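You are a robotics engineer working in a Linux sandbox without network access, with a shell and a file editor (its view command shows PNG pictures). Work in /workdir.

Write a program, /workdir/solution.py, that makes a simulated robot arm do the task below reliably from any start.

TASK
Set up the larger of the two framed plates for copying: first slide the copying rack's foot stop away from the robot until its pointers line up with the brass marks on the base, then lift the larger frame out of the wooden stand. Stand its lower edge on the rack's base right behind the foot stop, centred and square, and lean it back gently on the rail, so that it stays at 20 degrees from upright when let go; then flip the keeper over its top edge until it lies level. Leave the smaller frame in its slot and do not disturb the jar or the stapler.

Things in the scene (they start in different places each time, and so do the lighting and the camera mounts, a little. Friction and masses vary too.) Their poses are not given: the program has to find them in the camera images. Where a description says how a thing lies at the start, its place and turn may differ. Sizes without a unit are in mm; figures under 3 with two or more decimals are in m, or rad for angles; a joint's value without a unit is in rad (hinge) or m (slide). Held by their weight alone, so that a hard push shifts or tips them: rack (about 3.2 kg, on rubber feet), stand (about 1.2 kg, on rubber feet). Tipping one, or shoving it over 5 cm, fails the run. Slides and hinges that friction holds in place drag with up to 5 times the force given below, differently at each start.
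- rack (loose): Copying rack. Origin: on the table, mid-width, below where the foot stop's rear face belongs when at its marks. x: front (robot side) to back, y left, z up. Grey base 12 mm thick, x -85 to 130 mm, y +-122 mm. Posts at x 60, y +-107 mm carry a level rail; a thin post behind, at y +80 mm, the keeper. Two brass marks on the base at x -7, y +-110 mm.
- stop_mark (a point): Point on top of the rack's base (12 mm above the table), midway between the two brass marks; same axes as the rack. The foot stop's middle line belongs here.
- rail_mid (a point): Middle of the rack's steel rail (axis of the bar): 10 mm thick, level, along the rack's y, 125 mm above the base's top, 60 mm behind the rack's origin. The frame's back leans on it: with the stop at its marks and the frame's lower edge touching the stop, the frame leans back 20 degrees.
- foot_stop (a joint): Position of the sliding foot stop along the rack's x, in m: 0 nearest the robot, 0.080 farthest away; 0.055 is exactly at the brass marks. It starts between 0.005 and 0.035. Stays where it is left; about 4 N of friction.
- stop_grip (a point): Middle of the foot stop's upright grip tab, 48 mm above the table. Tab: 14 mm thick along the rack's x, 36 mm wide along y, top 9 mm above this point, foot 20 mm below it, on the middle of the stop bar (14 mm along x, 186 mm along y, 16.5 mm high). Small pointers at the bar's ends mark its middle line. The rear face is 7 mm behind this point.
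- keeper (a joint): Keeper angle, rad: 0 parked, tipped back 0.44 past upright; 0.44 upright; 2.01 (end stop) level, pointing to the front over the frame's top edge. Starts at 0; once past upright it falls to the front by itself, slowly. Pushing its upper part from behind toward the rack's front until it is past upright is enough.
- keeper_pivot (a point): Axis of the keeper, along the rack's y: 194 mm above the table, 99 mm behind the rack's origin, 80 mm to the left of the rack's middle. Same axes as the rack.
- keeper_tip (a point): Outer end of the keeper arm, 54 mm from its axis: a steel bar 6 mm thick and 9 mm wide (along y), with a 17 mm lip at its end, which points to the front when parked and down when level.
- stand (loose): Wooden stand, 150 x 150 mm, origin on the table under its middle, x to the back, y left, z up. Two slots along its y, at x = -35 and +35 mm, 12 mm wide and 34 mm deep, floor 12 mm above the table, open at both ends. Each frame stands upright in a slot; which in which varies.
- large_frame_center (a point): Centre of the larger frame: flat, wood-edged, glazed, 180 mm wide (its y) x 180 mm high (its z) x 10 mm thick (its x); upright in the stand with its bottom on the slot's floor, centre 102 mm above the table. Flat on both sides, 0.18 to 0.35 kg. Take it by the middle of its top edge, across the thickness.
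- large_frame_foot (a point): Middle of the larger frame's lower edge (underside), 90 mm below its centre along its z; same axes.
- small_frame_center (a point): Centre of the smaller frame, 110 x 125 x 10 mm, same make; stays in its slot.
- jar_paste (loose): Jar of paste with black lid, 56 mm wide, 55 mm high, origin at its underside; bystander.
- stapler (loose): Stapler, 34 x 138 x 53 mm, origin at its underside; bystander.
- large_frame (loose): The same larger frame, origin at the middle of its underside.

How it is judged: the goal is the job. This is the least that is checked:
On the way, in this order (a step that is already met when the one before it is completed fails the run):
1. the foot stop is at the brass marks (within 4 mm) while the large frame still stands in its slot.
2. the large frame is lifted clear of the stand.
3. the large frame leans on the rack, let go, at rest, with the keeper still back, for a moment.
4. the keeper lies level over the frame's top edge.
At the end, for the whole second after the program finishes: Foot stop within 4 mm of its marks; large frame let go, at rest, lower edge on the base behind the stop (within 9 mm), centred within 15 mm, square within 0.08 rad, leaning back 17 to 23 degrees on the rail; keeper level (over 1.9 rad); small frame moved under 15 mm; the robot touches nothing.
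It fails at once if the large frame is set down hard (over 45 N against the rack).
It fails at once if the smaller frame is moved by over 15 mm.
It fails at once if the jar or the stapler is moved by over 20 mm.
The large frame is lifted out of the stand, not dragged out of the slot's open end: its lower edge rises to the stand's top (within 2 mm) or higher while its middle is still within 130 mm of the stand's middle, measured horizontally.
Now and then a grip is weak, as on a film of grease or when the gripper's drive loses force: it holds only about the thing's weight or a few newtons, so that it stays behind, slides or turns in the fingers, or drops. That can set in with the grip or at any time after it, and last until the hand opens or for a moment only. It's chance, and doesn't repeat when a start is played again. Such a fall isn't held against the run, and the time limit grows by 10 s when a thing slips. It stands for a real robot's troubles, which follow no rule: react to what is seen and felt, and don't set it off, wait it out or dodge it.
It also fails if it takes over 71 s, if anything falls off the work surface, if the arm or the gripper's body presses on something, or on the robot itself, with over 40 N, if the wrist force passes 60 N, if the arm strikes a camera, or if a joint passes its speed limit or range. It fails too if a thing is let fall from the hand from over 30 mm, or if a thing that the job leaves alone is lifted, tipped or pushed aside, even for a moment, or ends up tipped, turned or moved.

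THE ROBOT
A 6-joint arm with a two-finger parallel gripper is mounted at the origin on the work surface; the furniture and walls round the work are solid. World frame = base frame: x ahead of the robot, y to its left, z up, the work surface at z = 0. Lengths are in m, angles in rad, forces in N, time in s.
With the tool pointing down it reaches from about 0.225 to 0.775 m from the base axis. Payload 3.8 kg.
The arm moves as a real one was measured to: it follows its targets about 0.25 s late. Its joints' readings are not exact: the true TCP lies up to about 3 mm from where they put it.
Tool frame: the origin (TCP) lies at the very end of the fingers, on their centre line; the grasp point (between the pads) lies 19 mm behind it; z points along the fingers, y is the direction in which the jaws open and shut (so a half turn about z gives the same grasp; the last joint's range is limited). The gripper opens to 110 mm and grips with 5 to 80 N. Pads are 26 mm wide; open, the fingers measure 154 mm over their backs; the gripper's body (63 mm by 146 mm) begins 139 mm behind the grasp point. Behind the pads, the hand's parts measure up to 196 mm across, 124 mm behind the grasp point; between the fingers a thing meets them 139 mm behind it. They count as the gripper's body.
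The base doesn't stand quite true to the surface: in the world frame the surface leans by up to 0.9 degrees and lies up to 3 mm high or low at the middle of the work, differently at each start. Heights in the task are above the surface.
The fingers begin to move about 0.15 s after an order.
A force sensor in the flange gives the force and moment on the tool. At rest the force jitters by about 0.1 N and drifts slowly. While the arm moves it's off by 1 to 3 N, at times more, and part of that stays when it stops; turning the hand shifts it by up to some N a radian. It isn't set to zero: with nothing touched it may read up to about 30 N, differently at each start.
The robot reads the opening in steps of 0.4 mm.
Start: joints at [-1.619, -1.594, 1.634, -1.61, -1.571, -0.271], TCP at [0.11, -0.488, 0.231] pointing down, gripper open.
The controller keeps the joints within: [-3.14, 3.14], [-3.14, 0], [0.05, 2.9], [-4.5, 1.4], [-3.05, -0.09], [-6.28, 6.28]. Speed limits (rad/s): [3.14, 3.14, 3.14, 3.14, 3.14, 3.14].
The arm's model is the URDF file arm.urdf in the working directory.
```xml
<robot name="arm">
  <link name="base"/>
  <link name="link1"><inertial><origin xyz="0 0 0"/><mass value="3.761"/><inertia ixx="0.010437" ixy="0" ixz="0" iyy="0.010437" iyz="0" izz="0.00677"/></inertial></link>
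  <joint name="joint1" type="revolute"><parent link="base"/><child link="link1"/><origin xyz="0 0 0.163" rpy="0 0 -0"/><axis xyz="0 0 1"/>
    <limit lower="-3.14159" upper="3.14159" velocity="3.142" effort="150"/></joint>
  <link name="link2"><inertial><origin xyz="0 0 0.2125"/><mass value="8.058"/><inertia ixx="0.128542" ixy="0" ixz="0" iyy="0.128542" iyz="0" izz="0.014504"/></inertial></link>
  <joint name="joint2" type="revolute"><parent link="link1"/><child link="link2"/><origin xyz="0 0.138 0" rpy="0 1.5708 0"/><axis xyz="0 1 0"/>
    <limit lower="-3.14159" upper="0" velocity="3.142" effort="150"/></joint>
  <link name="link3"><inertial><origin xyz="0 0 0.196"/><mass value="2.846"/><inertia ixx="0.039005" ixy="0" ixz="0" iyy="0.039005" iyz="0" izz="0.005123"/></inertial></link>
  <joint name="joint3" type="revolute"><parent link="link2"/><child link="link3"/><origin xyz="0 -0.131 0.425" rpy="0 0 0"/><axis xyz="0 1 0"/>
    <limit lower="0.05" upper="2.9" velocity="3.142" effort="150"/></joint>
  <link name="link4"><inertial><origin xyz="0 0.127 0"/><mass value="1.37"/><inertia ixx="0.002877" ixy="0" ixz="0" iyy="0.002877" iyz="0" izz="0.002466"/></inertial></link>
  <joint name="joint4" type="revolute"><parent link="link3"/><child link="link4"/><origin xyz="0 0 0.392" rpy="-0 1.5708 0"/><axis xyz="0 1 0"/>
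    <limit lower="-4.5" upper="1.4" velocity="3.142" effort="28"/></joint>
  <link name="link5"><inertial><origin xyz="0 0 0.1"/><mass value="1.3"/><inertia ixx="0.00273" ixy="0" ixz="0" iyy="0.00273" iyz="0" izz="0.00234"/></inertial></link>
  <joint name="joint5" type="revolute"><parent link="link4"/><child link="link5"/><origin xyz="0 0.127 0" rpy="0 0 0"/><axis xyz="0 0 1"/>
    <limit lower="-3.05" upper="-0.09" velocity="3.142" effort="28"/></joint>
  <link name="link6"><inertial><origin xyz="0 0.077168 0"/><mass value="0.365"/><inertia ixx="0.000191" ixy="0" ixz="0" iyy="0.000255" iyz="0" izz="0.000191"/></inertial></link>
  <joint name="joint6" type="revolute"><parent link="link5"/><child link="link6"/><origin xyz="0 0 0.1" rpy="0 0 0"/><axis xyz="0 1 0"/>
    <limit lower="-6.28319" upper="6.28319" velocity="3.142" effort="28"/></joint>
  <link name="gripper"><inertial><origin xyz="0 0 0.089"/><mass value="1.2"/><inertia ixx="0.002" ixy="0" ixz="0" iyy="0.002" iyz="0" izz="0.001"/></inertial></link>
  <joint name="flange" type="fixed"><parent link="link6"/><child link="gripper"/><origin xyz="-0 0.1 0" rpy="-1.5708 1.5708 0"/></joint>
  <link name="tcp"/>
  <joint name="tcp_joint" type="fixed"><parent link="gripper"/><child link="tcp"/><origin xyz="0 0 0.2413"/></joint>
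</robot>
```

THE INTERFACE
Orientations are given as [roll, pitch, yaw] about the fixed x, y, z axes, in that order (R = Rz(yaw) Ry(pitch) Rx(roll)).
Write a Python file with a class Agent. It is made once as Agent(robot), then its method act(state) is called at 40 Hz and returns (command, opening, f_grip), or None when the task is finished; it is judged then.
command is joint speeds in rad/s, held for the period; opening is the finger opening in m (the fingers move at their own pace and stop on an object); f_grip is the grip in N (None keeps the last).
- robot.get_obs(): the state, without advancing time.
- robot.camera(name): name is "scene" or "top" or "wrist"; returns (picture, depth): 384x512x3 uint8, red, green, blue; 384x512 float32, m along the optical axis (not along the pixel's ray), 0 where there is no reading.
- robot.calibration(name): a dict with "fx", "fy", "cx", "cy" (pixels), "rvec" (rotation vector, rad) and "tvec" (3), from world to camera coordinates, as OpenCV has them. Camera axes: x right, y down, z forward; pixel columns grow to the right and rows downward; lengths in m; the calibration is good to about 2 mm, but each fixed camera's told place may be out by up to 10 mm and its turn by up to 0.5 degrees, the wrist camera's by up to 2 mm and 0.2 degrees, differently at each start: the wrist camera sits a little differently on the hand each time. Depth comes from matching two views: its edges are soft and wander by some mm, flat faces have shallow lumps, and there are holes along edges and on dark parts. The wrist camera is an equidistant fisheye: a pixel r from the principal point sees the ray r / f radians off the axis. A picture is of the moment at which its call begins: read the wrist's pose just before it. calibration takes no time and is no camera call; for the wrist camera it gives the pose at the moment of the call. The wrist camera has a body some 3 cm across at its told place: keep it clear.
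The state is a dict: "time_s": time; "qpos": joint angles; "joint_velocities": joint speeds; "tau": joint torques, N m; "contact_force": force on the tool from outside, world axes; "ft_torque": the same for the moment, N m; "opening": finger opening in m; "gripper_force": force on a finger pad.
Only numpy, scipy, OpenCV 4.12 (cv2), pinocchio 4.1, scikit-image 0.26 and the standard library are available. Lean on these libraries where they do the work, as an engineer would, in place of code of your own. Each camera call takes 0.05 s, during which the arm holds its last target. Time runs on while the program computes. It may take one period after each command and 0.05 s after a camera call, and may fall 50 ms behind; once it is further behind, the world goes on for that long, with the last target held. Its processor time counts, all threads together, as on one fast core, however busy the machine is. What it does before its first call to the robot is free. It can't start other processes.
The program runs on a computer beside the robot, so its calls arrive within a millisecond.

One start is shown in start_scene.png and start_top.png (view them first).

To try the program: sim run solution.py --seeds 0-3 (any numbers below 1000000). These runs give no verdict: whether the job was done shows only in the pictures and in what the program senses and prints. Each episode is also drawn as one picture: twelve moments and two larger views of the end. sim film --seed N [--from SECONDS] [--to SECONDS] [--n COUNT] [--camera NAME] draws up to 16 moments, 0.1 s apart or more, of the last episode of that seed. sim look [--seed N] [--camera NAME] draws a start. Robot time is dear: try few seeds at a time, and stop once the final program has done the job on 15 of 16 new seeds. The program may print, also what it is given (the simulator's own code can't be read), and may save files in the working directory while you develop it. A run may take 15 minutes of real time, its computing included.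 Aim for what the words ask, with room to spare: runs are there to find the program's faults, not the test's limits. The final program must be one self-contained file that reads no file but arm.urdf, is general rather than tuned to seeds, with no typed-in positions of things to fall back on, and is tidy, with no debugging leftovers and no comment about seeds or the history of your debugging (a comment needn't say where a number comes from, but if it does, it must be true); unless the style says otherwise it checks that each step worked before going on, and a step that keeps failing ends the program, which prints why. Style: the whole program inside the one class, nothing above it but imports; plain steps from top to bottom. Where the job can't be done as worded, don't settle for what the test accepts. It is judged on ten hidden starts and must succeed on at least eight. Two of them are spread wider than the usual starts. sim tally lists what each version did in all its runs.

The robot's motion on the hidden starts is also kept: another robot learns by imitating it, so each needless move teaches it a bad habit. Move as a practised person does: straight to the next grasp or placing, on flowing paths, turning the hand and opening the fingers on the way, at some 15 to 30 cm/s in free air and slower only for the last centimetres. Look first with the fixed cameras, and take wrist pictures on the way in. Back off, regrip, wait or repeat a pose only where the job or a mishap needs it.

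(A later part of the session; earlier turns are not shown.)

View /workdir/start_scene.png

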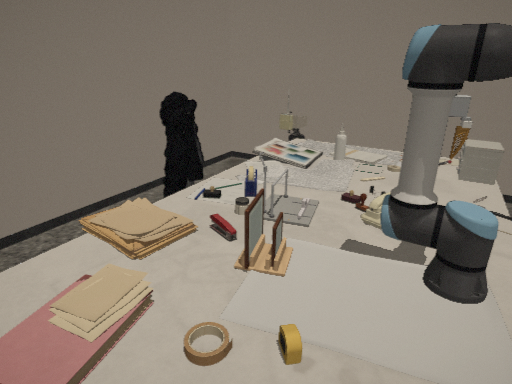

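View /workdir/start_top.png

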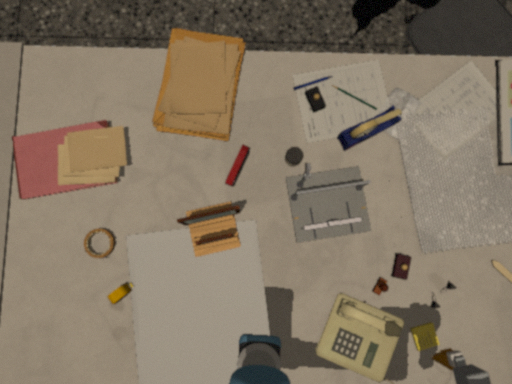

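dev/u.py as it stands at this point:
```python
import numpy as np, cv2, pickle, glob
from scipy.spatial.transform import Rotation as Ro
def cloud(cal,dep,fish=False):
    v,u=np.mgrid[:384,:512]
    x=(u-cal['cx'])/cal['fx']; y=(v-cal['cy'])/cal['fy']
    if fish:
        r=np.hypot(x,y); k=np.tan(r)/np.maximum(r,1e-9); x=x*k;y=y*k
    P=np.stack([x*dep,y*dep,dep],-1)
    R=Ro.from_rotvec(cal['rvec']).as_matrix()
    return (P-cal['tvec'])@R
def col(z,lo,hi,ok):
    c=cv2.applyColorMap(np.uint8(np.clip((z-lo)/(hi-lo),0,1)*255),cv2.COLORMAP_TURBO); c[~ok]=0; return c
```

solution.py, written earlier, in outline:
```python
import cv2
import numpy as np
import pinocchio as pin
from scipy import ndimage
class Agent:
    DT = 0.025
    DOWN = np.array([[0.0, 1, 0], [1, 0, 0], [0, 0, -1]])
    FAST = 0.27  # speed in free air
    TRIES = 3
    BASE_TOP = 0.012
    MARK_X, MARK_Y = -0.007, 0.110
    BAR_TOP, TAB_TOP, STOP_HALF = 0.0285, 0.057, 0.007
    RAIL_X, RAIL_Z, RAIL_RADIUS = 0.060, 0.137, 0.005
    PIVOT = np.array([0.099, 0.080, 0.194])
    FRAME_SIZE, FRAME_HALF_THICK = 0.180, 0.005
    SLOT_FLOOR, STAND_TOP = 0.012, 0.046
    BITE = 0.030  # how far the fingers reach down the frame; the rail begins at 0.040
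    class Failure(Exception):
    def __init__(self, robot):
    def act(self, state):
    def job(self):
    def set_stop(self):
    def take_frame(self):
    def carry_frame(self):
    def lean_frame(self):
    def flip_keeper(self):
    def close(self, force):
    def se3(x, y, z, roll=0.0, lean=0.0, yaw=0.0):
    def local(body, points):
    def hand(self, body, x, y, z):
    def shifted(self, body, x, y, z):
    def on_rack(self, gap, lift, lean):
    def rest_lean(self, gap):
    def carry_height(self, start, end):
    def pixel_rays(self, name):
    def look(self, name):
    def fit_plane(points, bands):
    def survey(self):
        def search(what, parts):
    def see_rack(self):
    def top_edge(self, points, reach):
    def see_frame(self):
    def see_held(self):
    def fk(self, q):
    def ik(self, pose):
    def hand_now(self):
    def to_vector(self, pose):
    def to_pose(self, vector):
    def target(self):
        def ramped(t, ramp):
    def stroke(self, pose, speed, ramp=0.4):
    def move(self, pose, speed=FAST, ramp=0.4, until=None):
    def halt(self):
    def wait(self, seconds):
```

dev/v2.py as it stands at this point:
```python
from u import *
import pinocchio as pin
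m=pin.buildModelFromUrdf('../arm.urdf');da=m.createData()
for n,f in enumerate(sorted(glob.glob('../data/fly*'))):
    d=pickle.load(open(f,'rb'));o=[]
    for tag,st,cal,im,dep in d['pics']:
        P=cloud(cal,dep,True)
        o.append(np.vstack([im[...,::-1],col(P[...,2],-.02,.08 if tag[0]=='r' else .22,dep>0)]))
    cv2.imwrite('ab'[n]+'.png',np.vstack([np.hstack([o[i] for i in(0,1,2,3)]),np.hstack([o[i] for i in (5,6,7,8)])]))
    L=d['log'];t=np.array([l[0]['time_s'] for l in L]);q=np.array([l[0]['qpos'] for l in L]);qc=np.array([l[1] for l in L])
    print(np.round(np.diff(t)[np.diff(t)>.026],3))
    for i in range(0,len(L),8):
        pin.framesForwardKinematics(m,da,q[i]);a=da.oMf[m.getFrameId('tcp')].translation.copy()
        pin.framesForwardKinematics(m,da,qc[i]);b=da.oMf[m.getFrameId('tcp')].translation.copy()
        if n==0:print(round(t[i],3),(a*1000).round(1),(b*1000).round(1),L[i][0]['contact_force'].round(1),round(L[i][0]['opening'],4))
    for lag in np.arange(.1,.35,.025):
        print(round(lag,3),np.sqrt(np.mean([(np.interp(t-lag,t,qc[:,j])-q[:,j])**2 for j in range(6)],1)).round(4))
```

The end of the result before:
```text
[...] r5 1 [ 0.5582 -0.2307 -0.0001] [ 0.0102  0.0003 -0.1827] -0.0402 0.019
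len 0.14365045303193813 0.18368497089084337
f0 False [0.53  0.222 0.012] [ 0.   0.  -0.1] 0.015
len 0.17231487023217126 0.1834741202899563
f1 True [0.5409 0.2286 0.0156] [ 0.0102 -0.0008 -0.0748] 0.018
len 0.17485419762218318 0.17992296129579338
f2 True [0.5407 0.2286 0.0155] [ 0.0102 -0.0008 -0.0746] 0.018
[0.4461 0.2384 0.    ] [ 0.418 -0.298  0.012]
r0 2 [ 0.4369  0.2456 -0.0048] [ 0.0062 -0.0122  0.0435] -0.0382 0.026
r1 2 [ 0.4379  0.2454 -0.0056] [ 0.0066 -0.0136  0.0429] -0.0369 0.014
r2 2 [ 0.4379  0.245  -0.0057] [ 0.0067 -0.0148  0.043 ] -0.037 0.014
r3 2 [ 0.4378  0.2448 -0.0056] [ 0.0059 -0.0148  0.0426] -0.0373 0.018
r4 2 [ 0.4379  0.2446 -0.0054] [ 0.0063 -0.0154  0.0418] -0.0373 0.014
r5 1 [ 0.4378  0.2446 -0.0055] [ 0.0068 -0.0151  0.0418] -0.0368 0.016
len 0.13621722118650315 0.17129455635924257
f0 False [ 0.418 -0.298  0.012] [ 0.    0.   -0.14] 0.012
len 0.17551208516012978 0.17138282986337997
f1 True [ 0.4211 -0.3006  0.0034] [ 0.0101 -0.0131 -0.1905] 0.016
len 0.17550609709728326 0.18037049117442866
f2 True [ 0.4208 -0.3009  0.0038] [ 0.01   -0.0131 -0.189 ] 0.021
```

```bash
cd /workdir; cat > dev/log.py <<'E'
import sys; sys.path.insert(0,'/workdir')
import pickle, numpy as np, time, builtins
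import solution
np.set_printoptions(precision=4,suppress=True)
class Rec:
    def __init__(s,r,a): s.r=r; s.a=a; s.pics=[]; s.st=None; s.cal=None
    def get_obs(s): s.st=s.r.get_obs(); return s.st
    def calibration(s,n): s.cal=s.r.calibration(n); return s.cal
    def camera(s,n):
        o=s.r.camera(n)
        s.pics.append((n,s.st,s.cal)+tuple(o)+({k:getattr(s.a,k).homogeneous for k in('rack','frame','held') if getattr(s.a,k,None) is not None},getattr(s.a,'stop_x',None)))
        return o
class Agent(solution.Agent):
    def __init__(s,r):
        s.log=[]; s.rec=Rec(r,s); super().__init__(s.rec)
        solution.print=lambda *a: builtins.print('%.2f'%s.state['time_s'],*a)
    def act(s,st):
        try: o=super().act(st)
        except Exception:
            import traceback; traceback.print_exc(file=sys.stdout); o=None
        s.log.append((st,s.q.copy(),s.opening))
        if o is None:
            name='%d_%d'%tuple(np.round(1000*s.rec.pics[1][2]['tvec'][:2]))
            print('log',name)
            pickle.dump(dict(pics=s.rec.pics,log=s.log,rack=s.rack.homogeneous),open('/workdir/data/run_%s.pkl'%name,'wb'))
        return o
E
sim run dev/log.py --seeds 0,3
```

```text
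seed 0: ran (25.07 s, 0.05 s of it while the program computed)
  peaks (forces smoothed over 0.04 s; joint_speed as a share of its limit): {'wrist_N': 19.05, 'joint_speed': 0.28}
  printed:
    2.60 rack 2
    6.67 rack 1 -0.008285570697180526 [-0.0071 -0.0002  0.0313]
    8.35 rack 1 -0.007011974970661221 [-0.006  -0.0002  0.0313]
    9.45 rack 2 -0.007147691132481761
    11.62 len 0.17415140968055476 0.18342544150895806
    11.62 frame True
    13.12 held (array([-0.029 ,  0.1766]), np.float64(-0.0888), 1720)
    13.12 height 0.16908576528905522
    14.05 held (array([-0.0119,  0.1772]), np.float64(-0.0885), 1592)
    15.82 held (array([0.0083, 0.179 ]), np.float64(-0.0882), 1708)
    17.50 held (array([0.0071, 0.1784]), np.float64(-0.0914), 1822)
    18.50 touch -0.000902491422159063
    log 522_226
seed 3: ran (25.88 s, 0.06 s of it while the program computed)
  peaks (forces smoothed over 0.04 s; joint_speed as a share of its limit): {'wrist_N': 20.53, 'joint_speed': 0.32}
  printed:
    3.68 rack 2
    7.73 rack 1 -0.008352350753025267 [-0.0075 -0.0003  0.0301]
    9.41 rack 1 -0.0069590915535103996 [-0.0061 -0.0003  0.0301]
    10.51 rack 2 -0.006320511411109623
    13.03 len 0.17443674363198297 0.17145337317512235
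    13.03 frame True
    14.63 held (array([0.0061, 0.1804]), np.float64(-0.0895), 1776)
    14.63 height 0.097
    15.16 held (array([0.0037, 0.1802]), np.float64(-0.0896), 1808)
    17.23 held (array([0.0047, 0.1803]), np.float64(-0.0905), 1737)
    18.41 held (array([-0.0037,  0.1798]), np.float64(-0.0895), 1789)
    19.38 touch -0.0005961450273757884
    log 540_251
seed 0 drawn, picture: /workdir/pics/film_10_0.png
seed 3 drawn, picture: /workdir/pics/film_10_3.png
2 run
```

View /workdir/pics/film_10_0.png

```bash
cd /workdir/dev; cat > v3.py <<'E'
import sys; sys.path.insert(0,'..')
from u import *
import pinocchio as pin
from solution import Agent
np.set_printoptions(precision=1,suppress=True,linewidth=200)
m=pin.buildModelFromUrdf('../arm.urdf');da=m.createData()
def fk(q): pin.framesForwardKinematics(m,da,q);return da.oMf[m.getFrameId('tcp')].copy()
d=pickle.load(open('../data/run_%s.pkl'%sys.argv[1],'rb'));rack=pin.SE3(d['rack'])
f0=d['log'][0][0]['contact_force']
for rng in sys.argv[2:]:
  a,b,n=map(float,rng.split(':'))
  for st,q,op in [l for l in d['log'] if a<=l[0]['time_s']<=b][::int(n)]:
    T=rack.actInv(fk(st['qpos']));C=rack.actInv(fk(q))
    print('%.2f'%st['time_s'],T.translation*1000,C.translation*1000,'lean %.1f'%np.degrees(pin.rpy.matrixToRpy(T.rotation@Agent.DOWN)[1]),'F',(st['contact_force']-f0)@rack.rotation,'op %.1f/%.0f g %.1f'%(st['opening']*1000,op*1000,st['gripper_force']))
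o=[]
for p in d['pics'][2:]:
    im=p[3][...,::-1].copy();cv2.putText(im,'%.2f'%p[1]['time_s'],(5,25),0,.8,(0,0,255),2);o.append(im)
o=o[-16:]
while len(o)%4:o.append(o[0]*0)
cv2.imwrite('a.png',np.vstack([np.hstack(o[i:i+4]) for i in range(0,len(o),4)]))
E
python3 v3.py 522_226 4:9:4 12.3:14.5:4 17:20.5:2 20.5:24:5
```

View /workdir/dev/a.png

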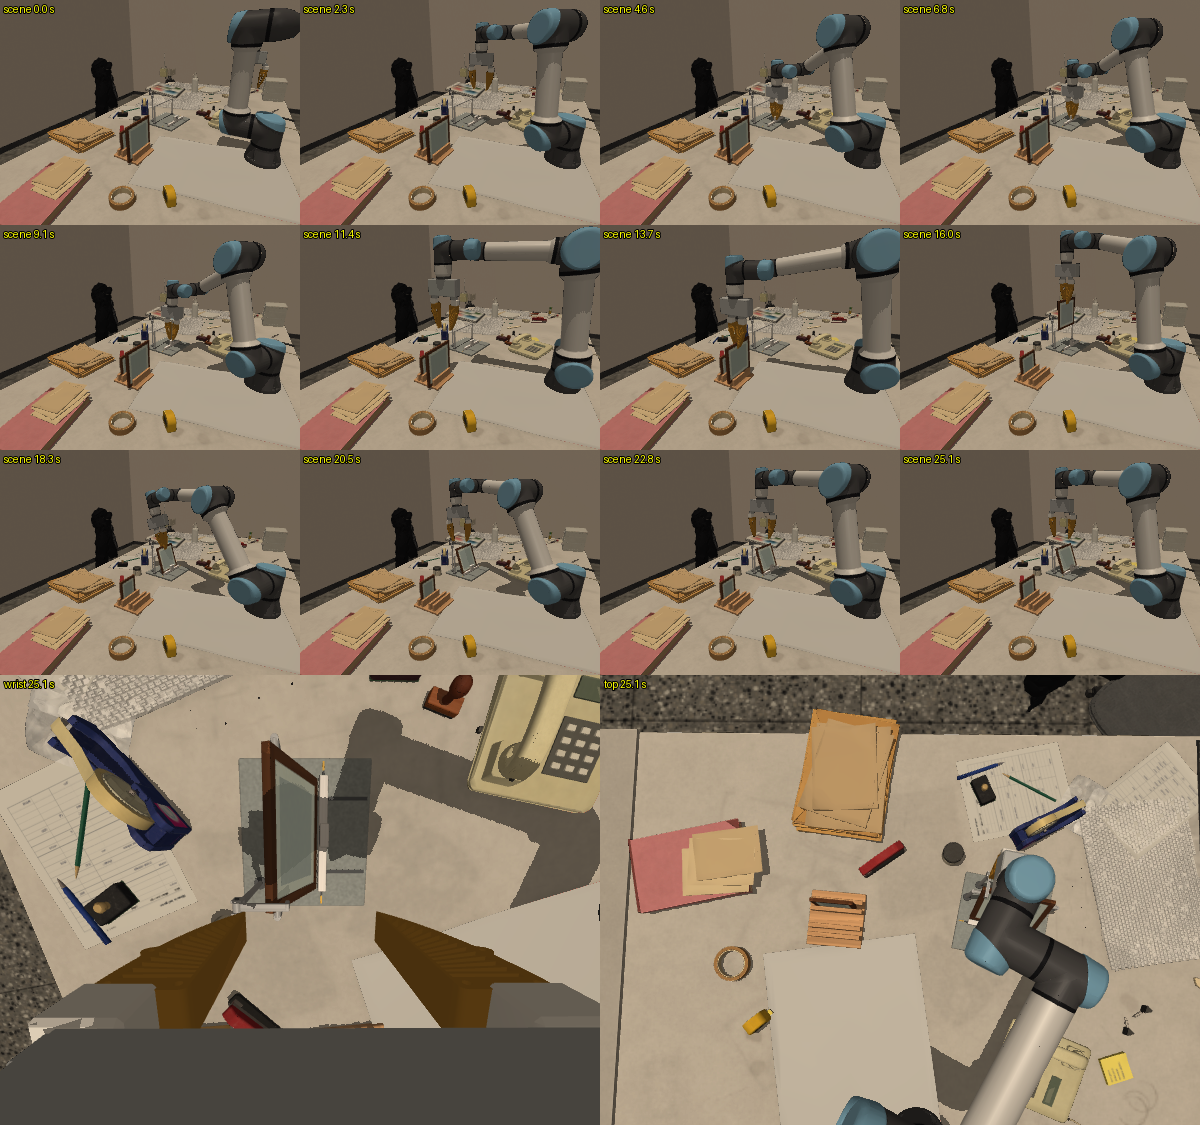

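```text
4.00 [-39.8   0.2  42.9] [-40.    0.2  30.6] lean 0.2 F [ 1.3  0.  -0.1] op 40.1/40 g 0.0
4.10 [-39.9   0.2  37.3] [-40.    0.2  30.4] lean 0.2 F [ 2.5 -0.9  0. ] op 40.1/40 g 0.0
4.20 [-40.    0.3  33.8] [-40.    0.2  30.4] lean 0.2 F [ 2.5 -0.5  0.5] op 40.1/0 g 0.0
4.30 [-40.    0.3  32. ] [-40.    0.2  30.4] lean 0.2 F [ 2.6 -0.5  0.4] op 40.1/0 g 0.0
4.40 [-40.    0.2  31.2] [-40.    0.2  30.4] lean 0.2 F [ 1.9 -0.4  0.3] op 14.3/0 g 0.0
4.50 [-40.1   0.2  31. ] [-40.    0.2  30.4] lean 0.2 F [-1.9  1.   8. ] op 11.9/0 g 40.0
4.60 [-40.1   0.2  31. ] [-38.8   0.2  30.4] lean 0.2 F [-2.9  1.6  9.6] op 11.9/0 g 40.0
4.70 [-40.    0.3  30.9] [-35.    0.2  30.4] lean 0.2 F [-6.4  2.1 12.4] op 11.9/0 g 40.0
4.80 [-39.3   0.3  30.9] [-30.    0.2  30.4] lean 0.3 F [-10.2   2.3  14.3] op 11.9/0 g 40.0
4.90 [-36.7   0.2  30.8] [-25.    0.2  30.4] lean 0.3 F [-10.1   2.3  14.2] op 11.9/0 g 40.0
5.00 [-32.9   0.2  30.8] [-20.    0.2  30.4] lean 0.3 F [-10.3   1.9  14. ] op 11.9/0 g 40.0
5.10 [-28.5   0.2  30.8] [-15.    0.2  30.3] lean 0.3 F [-11.2   1.8  13. ] op 11.9/0 g 40.0
5.20 [-23.8   0.1  30.8] [-10.1   0.2  30.3] lean 0.3 F [-10.7   0.9  12.7] op 11.9/0 g 40.0
5.30 [-19.    0.1  30.7] [-7.2  0.2 30.3] lean 0.3 F [-9.9  1.4 12.4] op 11.9/0 g 40.0
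5.40 [-14.4   0.1  30.7] [-6.7  0.2 30.3] lean 0.3 F [-10.8   1.6  12. ] op 11.9/0 g 40.0
5.50 [-11.1   0.1  30.7] [-6.7  0.2 30.3] lean 0.3 F [-10.5   0.4  12.4] op 11.9/0 g 40.0
5.60 [-9.2  0.  30.7] [-6.7  0.2 30.3] lean 0.3 F [-10.4   0.3  12.6] op 11.9/0 g 40.0
5.70 [-8.2  0.  30.7] [-6.7  0.2 30.3] lean 0.3 F [-10.4   0.6  12.5] op 11.9/0 g 40.0
5.80 [-7.8  0.  30.7] [-6.7  0.2 30.3] lean 0.3 F [-10.1   0.6  12.3] op 11.9/0 g 40.0
5.90 [-7.6  0.  30.7] [-6.7  0.2 30.3] lean 0.3 F [-10.1   0.4  12.6] op 11.9/0 g 40.0
6.00 [-7.5  0.  30.7] [-6.7  0.2 30.3] lean 0.3 F [-9.6  0.6 12.6] op 11.9/0 g 40.0
6.10 [-7.4  0.  30.7] [-6.7  0.2 30.3] lean 0.3 F [-10.1   0.8  12.6] op 11.9/0 g 40.0
6.20 [-7.4  0.  30.7] [-6.7  0.2 30.3] lean 0.3 F [-10.    0.6  12.5] op 11.9/0 g 40.0
6.30 [-7.4  0.  30.7] [-6.7  0.2 30.3] lean 0.3 F [-10.2   0.5  12.4] op 11.9/0 g 40.0
6.40 [-7.4  0.  30.7] [-6.7  0.2 30.3] lean 0.3 F [-10.1   0.3  12.3] op 11.9/0 g 40.0
6.50 [-7.4  0.  30.7] [-6.7  0.2 30.3] lean 0.3 F [-9.9  0.9 12.3] op 11.9/0 g 40.0
6.60 [-7.4  0.  30.7] [-6.7  0.2 30.3] lean 0.3 F [-9.9  0.4 12.4] op 11.9/0 g 40.0
6.75 [-7.4  0.  30.7] [-6.7  0.2 30.3] lean 0.3 F [-9.8  0.8 12.7] op 11.9/0 g 40.0
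6.85 [-7.4  0.  30.7] [-6.3  0.2 30.3] lean 0.3 F [-9.7  0.5 12.5] op 11.9/0 g 40.0
6.95 [-7.3  0.  30.7] [-5.6  0.2 30.3] lean 0.3 F [-10.3   0.6  12.6] op 11.9/0 g 40.0
7.05 [-7.1  0.  30.7] [-5.4  0.2 30.3] lean 0.3 F [-10.    0.2  12.5] op 11.9/0 g 40.0
7.15 [-6.7  0.  30.7] [-5.4  0.2 30.3] lean 0.3 F [-10.3   0.5  12.2] op 11.9/0 g 40.0
7.25 [-6.4  0.  30.7] [-5.4  0.2 30.3] lean 0.3 F [-10.3   0.5  12. ] op 11.9/0 g 40.0
7.35 [-6.3 -0.  30.7] [-5.4  0.2 30.3] lean 0.3 F [-9.9  1.  12.6] op 11.9/0 g 40.0
7.45 [-6.2  0.  30.7] [-5.4  0.2 30.3] lean 0.3 F [-9.8  0.4 12.4] op 11.9/0 g 40.0
7.55 [-6.2  0.  30.7] [-5.4  0.2 30.3] lean 0.3 F [-10.1   0.5  12.5] op 11.9/0 g 40.0
7.65 [-6.1  0.  30.7] [-5.4  0.2 30.3] lean 0.3 F [-9.9  0.3 12.4] op 11.9/0 g 40.0
7.75 [-6.1 -0.  30.7] [-5.4  0.2 30.3] lean 0.3 F [-10.1   0.5  11.9] op 11.9/0 g 40.0
7.85 [-6.1  0.  30.7] [-5.4  0.2 30.3] lean 0.3 F [-10.1   0.4  12. ] op 11.9/0 g 40.0
7.95 [-6.1  0.  30.7] [-5.4  0.2 30.3] lean 0.3 F [-9.8  0.7 12.1] op 11.9/0 g 40.0
8.05 [-6.1  0.  30.7] [-5.4  0.2 30.3] lean 0.3 F [-9.9  0.9 11.9] op 11.9/0 g 40.0
8.15 [-6.1  0.  30.7] [-5.4  0.2 30.3] lean 0.3 F [-9.9  0.8 12.3] op 11.9/0 g 40.0
8.25 [-6.1  0.  30.7] [-5.4  0.2 30.3] lean 0.3 F [-9.9  0.4 12.5] op 11.9/0 g 40.0
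8.35 [-6.1  0.  30.7] [-5.4  0.2 30.3] lean 0.3 F [-10.1   0.4  12.6] op 11.9/22 g 40.0
8.50 [-6.1  0.  30.7] [-5.4  0.2 30.3] lean 0.3 F [-9.6  0.8 12.1] op 11.9/22 g 40.0
8.60 [-5.6  0.1 30.6] [-5.4  0.2 30.3] lean 0.2 F [ 2.  -0.4 -0.5] op 17.9/22 g 0.0
8.70 [-5.4  0.2 30.4] [-5.5  0.2 33.1] lean 0.2 F [ 2.1 -0.5 -0.3] op 21.4/22 g 0.0
8.80 [-5.5  0.2 30.7] [-5.7  0.2 44.1] lean 0.2 F [ 2.2 -0.5 -0.6] op 21.8/22 g 0.0
8.90 [-5.6  0.2 33.6] [-6.1  0.2 64.7] lean 0.2 F [ 2.1 -0.9 -1.6] op 21.8/22 g 0.0
9.00 [-5.8  0.3 42. ] [-6.7  0.2 91.1] lean 0.3 F [ 2.2 -1.2 -1. ] op 21.8/22 g 0.0
12.30 [-101.4  448.2  200.9] [-100.4  449.   175.5] lean 0.0 F [1.2 0.1 0.1] op 40.1/40 g 0.0
12.40 [-100.7  448.6  191.5] [-100.4  449.   166.4] lean 0.0 F [ 0.7  0.  -0.2] op 40.1/40 g 0.0
12.50 [-100.4  448.9  181.9] [-100.4  449.   161.4] lean 0.0 F [1.7 0.6 0.3] op 40.1/40 g 0.0
12.60 [-100.4  448.9  173.2] [-100.4  449.   160.5] lean 0.0 F [2.2 0.6 0.5] op 40.1/40 g 0.0
12.70 [-100.4  448.9  167.1] [-100.4  449.   160.5] lean 0.0 F [ 1.8 -0.7 -0.1] op 40.1/40 g 0.0
12.80 [-100.4  449.   163.7] [-100.4  449.   160.5] lean 0.0 F [1.6 0.3 0.3] op 40.1/0 g 0.0
12.90 [-100.4  449.   161.9] [-100.4  449.   160.5] lean 0.0 F [ 1.7 -0.   0.4] op 40.1/0 g 0.0
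13.00 [-100.4  449.   161.1] [-100.4  449.   160.5] lean 0.0 F [ 2.  -0.5  0.3] op 23.0/0 g 0.0
13.10 [-100.3  449.   160.9] [-100.4  449.   160.5] lean -0.0 F [ 1.8 -0.4  2.3] op 8.3/0 g 30.0
13.25 [-100.2  449.   160.8] [-100.4  449.   161.4] lean -0.0 F [ 1.8 -0.6  4. ] op 8.3/0 g 30.0
13.35 [-100.2  449.   160.9] [-100.4  449.   167.2] lean -0.0 F [ 2.2 -0.4  1.9] op 8.3/0 g 30.0
13.45 [-100.6  448.9  161.7] [-100.4  449.   179.4] lean 0.1 F [ 1.1  0.2 -3.4] op 8.3/0 g 30.0
13.55 [-100.7  448.8  166.1] [-100.4  449.   196.5] lean 0.1 F [ 1.4  0.3 -4.8] op 8.3/0 g 30.0
13.65 [-100.6  448.9  175.2] [-100.3  449.   214.5] lean 0.1 F [ 1.  -0.3 -5.3] op 8.3/0 g 30.0
13.75 [-100.3  449.   188.4] [-100.3  449.   232.5] lean 0.1 F [ 1.2  0.1 -4.1] op 8.3/0 g 30.0
13.85 [-100.1  449.1  204.1] [-100.3  449.   250.5] lean 0.1 F [ 0.9 -0.2 -3.6] op 8.3/0 g 30.0
13.95 [-99.9 449.1 221.1] [-100.3  449.   268.5] lean 0.1 F [ 0.1 -0.6 -3.4] op 8.3/0 g 30.0
14.05 [-99.8 449.2 238.6] [-100.3  449.   286.4] lean 0.0 F [ 0.9  0.5 -3.9] op 8.3/0 g 30.0
14.20 [-99.7 449.2 263.7] [-99.6 446.3 302.6] lean 0.0 F [ 1.6  0.2 -3.7] op 8.3/0 g 30.0
14.30 [-99.8 448.8 278. ] [-97.  435.6 313.3] lean 0.0 F [ 1.6  0.9 -3.7] op 8.3/0 g 30.0
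14.40 [-99.1 445.9 292. ] [-92.  415.6 317.6] lean 0.0 F [ 2.3 -0.1 -3.8] op 8.3/0 g 30.0
14.50 [-97.  437.6 303.4] [-85.7 390.  318.2] lean 0.0 F [ 1.4  2.5 -2.3] op 8.3/0 g 30.0
17.00 [ 35.1  -0.  233.6] [ 44.2   0.  200.5] lean 9.5 F [ 2.  -0.8 -3.3] op 8.3/0 g 30.0
17.05 [ 36.8  -0.  227.4] [ 45.9   0.  194.4] lean 10.2 F [ 2.8 -1.1 -2.9] op 8.3/0 g 30.0
17.10 [ 38.6  -0.  221.2] [ 47.4   0.  188.6] lean 10.9 F [ 2.8 -0.  -2.7] op 8.3/0 g 30.0
17.15 [ 40.3  -0.1 214.9] [ 48.6   0.  183.4] lean 11.6 F [ 1.3  0.1 -2.7] op 8.3/0 g 30.0
17.20 [ 42.   -0.1 208.7] [ 49.6   0.  178.9] lean 12.3 F [ 2.7 -1.2 -4. ] op 8.3/0 g 30.0
17.25 [ 43.7  -0.1 202.7] [ 50.3   0.  175.2] lean 13.0 F [ 1.6 -0.7 -3.4] op 8.3/0 g 30.0
17.30 [ 45.2  -0.1 196.8] [ 50.7   0.  172.5] lean 13.6 F [ 0.9 -0.4 -3.9] op 8.3/0 g 30.0
17.35 [ 46.5  -0.  191.4] [ 50.9   0.  170.3] lean 14.2 F [ 2.2 -0.7 -4.7] op 8.3/0 g 30.0
17.40 [ 47.6  -0.  186.5] [ 51.2   0.  168.3] lean 14.8 F [ 1.4 -0.7 -4.3] op 8.3/0 g 30.0
17.45 [ 48.5   0.  182.2] [ 51.4   0.  166.3] lean 15.2 F [ 1.7 -0.8 -4.8] op 8.3/0 g 30.0
17.50 [ 49.2   0.  178.5] [ 51.6   0.  164.4] lean 15.6 F [ 1.9 -0.3 -4.3] op 8.3/0 g 30.0
17.60 [ 50.3   0.  172.6] [ 51.8   0.  162.5] lean 16.3 F [ 1.9 -0.2 -5.4] op 8.3/0 g 30.0
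17.65 [ 50.6   0.1 170.2] [ 51.9   0.  161. ] lean 16.6 F [ 2.  -0.1 -4.7] op 8.3/0 g 30.0
17.70 [ 50.9   0.1 168.2] [ 52.    0.  159.8] lean 16.8 F [ 1.3 -0.4 -3.8] op 8.3/0 g 30.0
17.75 [ 51.2   0.1 166.4] [ 52.    0.  159.1] lean 17.0 F [ 1.6 -0.3 -3.9] op 8.3/0 g 30.0
17.80 [ 51.4   0.1 164.7] [ 52.    0.  158.7] lean 17.2 F [ 2.  -0.  -3.4] op 8.3/0 g 30.0
17.85 [ 51.6   0.1 163.2] [ 52.    0.  158.4] lean 17.3 F [ 2.   0.2 -4.5] op 8.3/0 g 30.0
17.90 [ 51.7   0.1 161.8] [ 52.    0.  158.1] lean 17.5 F [ 2.   0.2 -4.1] op 8.3/0 g 30.0
17.95 [ 51.8   0.1 160.8] [ 52.    0.  157.8] lean 17.5 F [ 1.9  0.3 -3.5] op 8.3/0 g 30.0
18.00 [ 51.8   0.1 159.9] [ 52.    0.  157.5] lean 17.6 F [ 1.9  0.  -3.6] op 8.3/0 g 30.0
18.05 [ 51.9   0.1 159.3] [ 51.9   0.  157.2] lean 17.7 F [ 2.2 -0.4 -3.4] op 8.3/0 g 30.0
18.10 [ 51.9   0.1 158.7] [ 51.9   0.  156.9] lean 17.7 F [ 2.1 -0.6 -3.7] op 8.3/0 g 30.0
18.15 [ 51.9   0.1 158.2] [ 51.9   0.  156.6] lean 17.7 F [ 2.2 -0.4 -3.7] op 8.3/0 g 30.0
18.20 [ 51.9   0.1 157.8] [ 51.9   0.  156.3] lean 17.7 F [ 1.9 -0.6 -4.2] op 8.3/0 g 30.0
18.25 [ 51.9   0.1 157.4] [ 51.9   0.  156. ] lean 17.7 F [ 1.6 -0.9 -3.7] op 8.3/0 g 30.0
18.30 [ 51.9   0.1 157.1] [ 51.9   0.  155.7] lean 17.8 F [ 2.7 -0.6 -3.7] op 8.3/0 g 30.0
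18.35 [ 51.9   0.1 156.7] [ 51.8   0.  155.4] lean 17.8 F [ 2.2 -0.7 -3.9] op 8.3/0 g 30.0
18.40 [ 51.9   0.1 156.4] [ 51.8   0.  155.1] lean 17.8 F [ 2.3 -0.5 -3.8] op 8.3/0 g 30.0
18.45 [ 51.8   0.1 156.1] [ 51.8   0.  154.8] lean 17.8 F [ 1.7 -0.8 -3.7] op 8.3/0 g 30.0
18.50 [ 51.8   0.  155.8] [ 51.8   0.  154.9] lean 17.8 F [ 2.5 -1.2 -0.6] op 8.3/0 g 30.0
18.55 [ 51.9  -0.  155.7] [ 51.9   0.  155.8] lean 17.7 F [ 3.  -0.4  1.2] op 8.3/0 g 30.0
18.60 [ 52.   -0.  155.6] [ 52.3   0.  155.7] lean 17.7 F [ 2.9 -0.5  2.7] op 8.3/0 g 30.0
18.65 [ 52.   -0.  155.6] [ 52.9   0.  155.5] lean 17.7 F [ 3.2 -0.3  1.3] op 8.3/0 g 30.0
18.70 [ 52.    0.  155.7] [ 53.7   0.  155.2] lean 17.7 F [ 3.2 -0.6  0.5] op 8.3/0 g 30.0
18.75 [ 52.2   0.  155.6] [ 54.6   0.  154.9] lean 17.8 F [ 2.7 -0.7 -0.1] op 8.3/0 g 30.0
18.80 [ 52.4   0.  155.6] [ 55.3   0.  154.7] lean 18.0 F [ 2.3 -0.3 -1. ] op 8.3/0 g 30.0
18.85 [ 52.9   0.  155.5] [ 55.7   0.  154.5] lean 18.1 F [ 2.3 -0.5 -1. ] op 8.3/0 g 30.0
18.90 [ 53.4   0.  155.3] [ 55.9   0.  154.5] lean 18.4 F [ 2.8 -0.6 -1.3] op 8.3/0 g 30.0
18.95 [ 54.   -0.  155.1] [ 55.9   0.  154.5] lean 18.6 F [ 2.8 -0.3 -1.3] op 8.3/0 g 30.0
19.00 [ 54.5  -0.  155. ] [ 55.9   0.  154.5] lean 18.8 F [ 2.5 -1.4 -0.7] op 8.3/0 g 30.0
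19.05 [ 55.   -0.  154.8] [ 55.9   0.  154.5] lean 19.0 F [ 3.1 -0.8 -0.3] op 8.3/0 g 30.0
19.10 [ 55.3  -0.  154.7] [ 55.9   0.  154.5] lean 19.2 F [ 3.  -0.5 -0.4] op 8.3/0 g 30.0
19.15 [ 55.6  -0.  154.6] [ 55.9   0.  154.5] lean 19.3 F [ 3.1 -0.6 -0.5] op 8.3/35 g 30.0
19.20 [ 55.7   0.  154.6] [ 55.9   0.  154.5] lean 19.3 F [ 2.8 -0.6 -0.4] op 8.3/35 g 30.0
19.25 [ 55.8  -0.  154.5] [ 55.9   0.  154.5] lean 19.4 F [ 2.5 -0.3 -0.6] op 8.3/35 g 30.0
19.30 [ 55.9   0.  154.5] [ 55.9   0.  154.5] lean 19.4 F [ 2.3 -0.5 -0.7] op 8.3/35 g 30.0
19.35 [ 55.9   0.  154.5] [ 55.9   0.  154.5] lean 19.5 F [ 1.5 -0.4 -0.9] op 17.5/35 g 0.0
19.40 [ 55.9   0.  154.5] [ 55.9   0.  154.5] lean 19.5 F [ 1.4 -0.8 -0.9] op 28.6/35 g 0.0
19.45 [ 55.9   0.  154.5] [ 55.9   0.  154.5] lean 19.5 F [ 1.3 -0.4 -0.6] op 33.0/35 g 0.0
19.50 [ 55.9   0.  154.5] [ 56.1   0.  155.1] lean 19.5 F [ 1.4 -0.4 -0.7] op 34.1/35 g 0.0
19.55 [ 55.9   0.  154.5] [ 56.8   0.  156.9] lean 19.5 F [ 1.5 -0.5 -1.1] op 34.5/35 g 0.0
19.60 [ 55.9   0.  154.5] [ 58.    0.  160.4] lean 19.5 F [ 1.7 -0.2 -0.9] op 34.9/35 g 0.0
19.65 [ 56.    0.  154.8] [ 59.9   0.  165.7] lean 19.5 F [ 1.5 -0.1 -1. ] op 34.9/35 g 0.0
19.70 [ 56.3   0.  155.7] [ 62.2   0.  172.2] lean 19.5 F [ 1.7 -0.5 -2. ] op 34.9/35 g 0.0
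19.75 [ 56.9   0.1 157.3] [ 64.7   0.  179.2] lean 19.5 F [ 1.  -0.8 -1.7] op 34.9/35 g 0.0
19.85 [ 59.2  -0.  163.7] [ 67.2   0.1 186.3] lean 19.5 F [ 1.2 -1.1 -2.3] op 34.9/110 g 0.0
19.90 [ 60.8  -0.1 167.6] [ 69.7   0.5 192.8] lean 19.5 F [ 0.7 -1.1 -1.1] op 34.9/110 g 0.0
19.95 [ 62.3  -0.1 171.7] [ 72.1   1.5 198.5] lean 19.5 F [ 1.5 -1.4 -1.3] op 34.9/110 g 0.0
20.00 [ 64.   -0.  176.1] [ 74.3   3.1 203.2] lean 19.5 F [ 2.2 -0.2 -2. ] op 38.1/110 g 0.0
20.05 [ 65.9   0.1 181. ] [ 76.4   5.4 206.8] lean 19.3 F [ 1.9 -1.3 -2.5] op 52.0/110 g 0.0
20.10 [ 67.9   0.5 185.9] [ 78.3   7.9 209.7] lean 18.8 F [ 3.  -1.8 -1.5] op 70.7/110 g 0.0
20.15 [ 70.    1.2 190.6] [ 80.2  10.6 212.4] lean 18.0 F [ 3.  -1.9 -0.6] op 90.5/110 g 0.0
20.20 [ 72.2   2.4 195.1] [ 82.1  13.2 215.1] lean 16.8 F [ 2.5 -1.3 -0.6] op 103.2/110 g 0.0
20.30 [ 76.4   5.7 203.1] [ 83.9  16.3 217.6] lean 13.6 F [ 1.9 -0.   0. ] op 109.2/110 g 0.0
20.35 [ 78.1   7.4 206.4] [ 85.3  20.2 219.6] lean 12.0 F [ 1.7 -0.9 -0.8] op 109.6/110 g 0.0
20.40 [ 79.8   9.2 209.2] [ 86.3  25.4 221. ] lean 10.3 F [ 2.  -0.8 -0.3] op 110.0/110 g 0.0
20.45 [ 81.4  11.3 211.7] [ 86.8  31.6 221.7] lean 8.5 F [ 1.5 -0.5 -0.7] op 110.0/110 g 0.0
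20.50 [ 82.9  13.9 214. ] [ 87.   38.8 222. ] lean 6.7 F [ 1.5 -1.8 -0.7] op 110.0/110 g 0.0
20.50 [ 82.9  13.9 214. ] [ 87.   38.8 222. ] lean 6.7 F [ 1.5 -1.8 -0.7] op 110.0/110 g 0.0
20.62 [ 85.4  24.1 218.6] [ 87.   57.5 222. ] lean 3.1 F [ 2.3 -1.8 -1. ] op 110.0/110 g 0.0
20.80 [ 86.7  44.1 221.3] [ 85.6  73.7 222. ] lean 0.9 F [ 1.9 -1.7  0.1] op 110.0/110 g 0.0
20.93 [ 86.6  57.8 221.8] [ 78.9  79.8 222. ] lean 0.3 F [ 1.7 -1.4 -1.1] op 110.0/110 g 0.0
21.05 [ 84.   69.5 221.9] [ 69.  80. 222.] lean 0.1 F [ 2.2 -0.6 -0. ] op 110.0/110 g 0.0
21.18 [ 77.8  75.8 222. ] [ 59.  80. 222.] lean 0.0 F [ 2.8 -0.8  0.3] op 110.0/110 g 0.0
21.30 [ 69.4  78.3 222.1] [ 49.  80. 222.] lean 0.0 F [ 2.6  0.5 -0.1] op 110.0/110 g 0.2
21.48 [ 56.3  79.5 222.2] [ 39.5  80.  222. ] lean -0.0 F [ 2.3 -0.6  0.4] op 110.0/110 g 0.1
21.60 [ 48.3  79.8 222.2] [ 34.5  80.  222.1] lean -0.0 F [ 3.4 -0.3  0.4] op 110.0/110 g 0.1
21.73 [ 41.4  79.9 222.2] [ 33.   80.  226.1] lean -0.0 F [ 2.8 -0.4  0.4] op 110.0/110 g 0.1
21.85 [ 36.7  80.  223.4] [ 30.4  80.  236.6] lean 0.0 F [ 3.4 -0.3  0.3] op 110.0/110 g 0.0
21.98 [ 33.6  80.  228.3] [ 27.3  80.  248.7] lean 0.0 F [ 2.1 -0.5 -0.3] op 110.0/110 g 0.0
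22.15 [ 29.9  80.  239.9] [ 24.8  80.  258.6] lean -0.0 F [ 2.2 -0.2 -1.3] op 110.0/110 g 0.0
22.27 [ 27.6  80.  248.6] [ 24.   80.  261.9] lean -0.0 F [ 2.  -0.6 -0.2] op 110.0/110 g 0.0
22.45 [ 25.3  80.  257.7] [ 24.  80. 262.] lean -0.0 F [ 2.3 -0.  -0. ] op 110.0/110 g 0.0
22.57 [ 24.5  80.  260.3] [ 24.  80. 262.] lean -0.0 F [ 2.  -0.2 -0.1] op 110.0/110 g 0.0
22.75 [ 24.1  80.  261.6] [ 24.  80. 262.] lean -0.0 F [ 2.6 -0.3 -0.8] op 110.0/110 g 0.0
22.88 [ 24.1  80.  261.8] [ 24.  80. 262.] lean -0.0 F [ 2.2 -0.1 -0.5] op 110.0/110 g 0.0
23.00 [ 24.   80.  261.9] [ 24.  80. 262.] lean -0.0 F [ 2.6 -0.5 -0.6] op 110.0/110 g 0.0
23.18 [ 24.  80. 262.] [ 24.  80. 262.] lean 0.0 F [ 2.4 -0.5 -0.4] op 110.0/110 g 0.0
23.30 [ 24.  80. 262.] [ 24.  80. 262.] lean 0.0 F [ 2.6 -0.3 -0.6] op 110.0/110 g 0.0
23.48 [ 24.  80. 262.] [ 24.  80. 262.] lean 0.0 F [ 2.7 -0.8 -0.6] op 110.0/110 g 0.0
23.60 [ 24.  80. 262.] [ 24.  80. 262.] lean 0.0 F [ 2.5 -0.1 -0.5] op 110.0/110 g 0.0
23.73 [ 24.  80. 262.] [ 24.  80. 262.] lean 0.0 F [ 2.4 -0.5 -0.6] op 110.0/110 g 0.0
```

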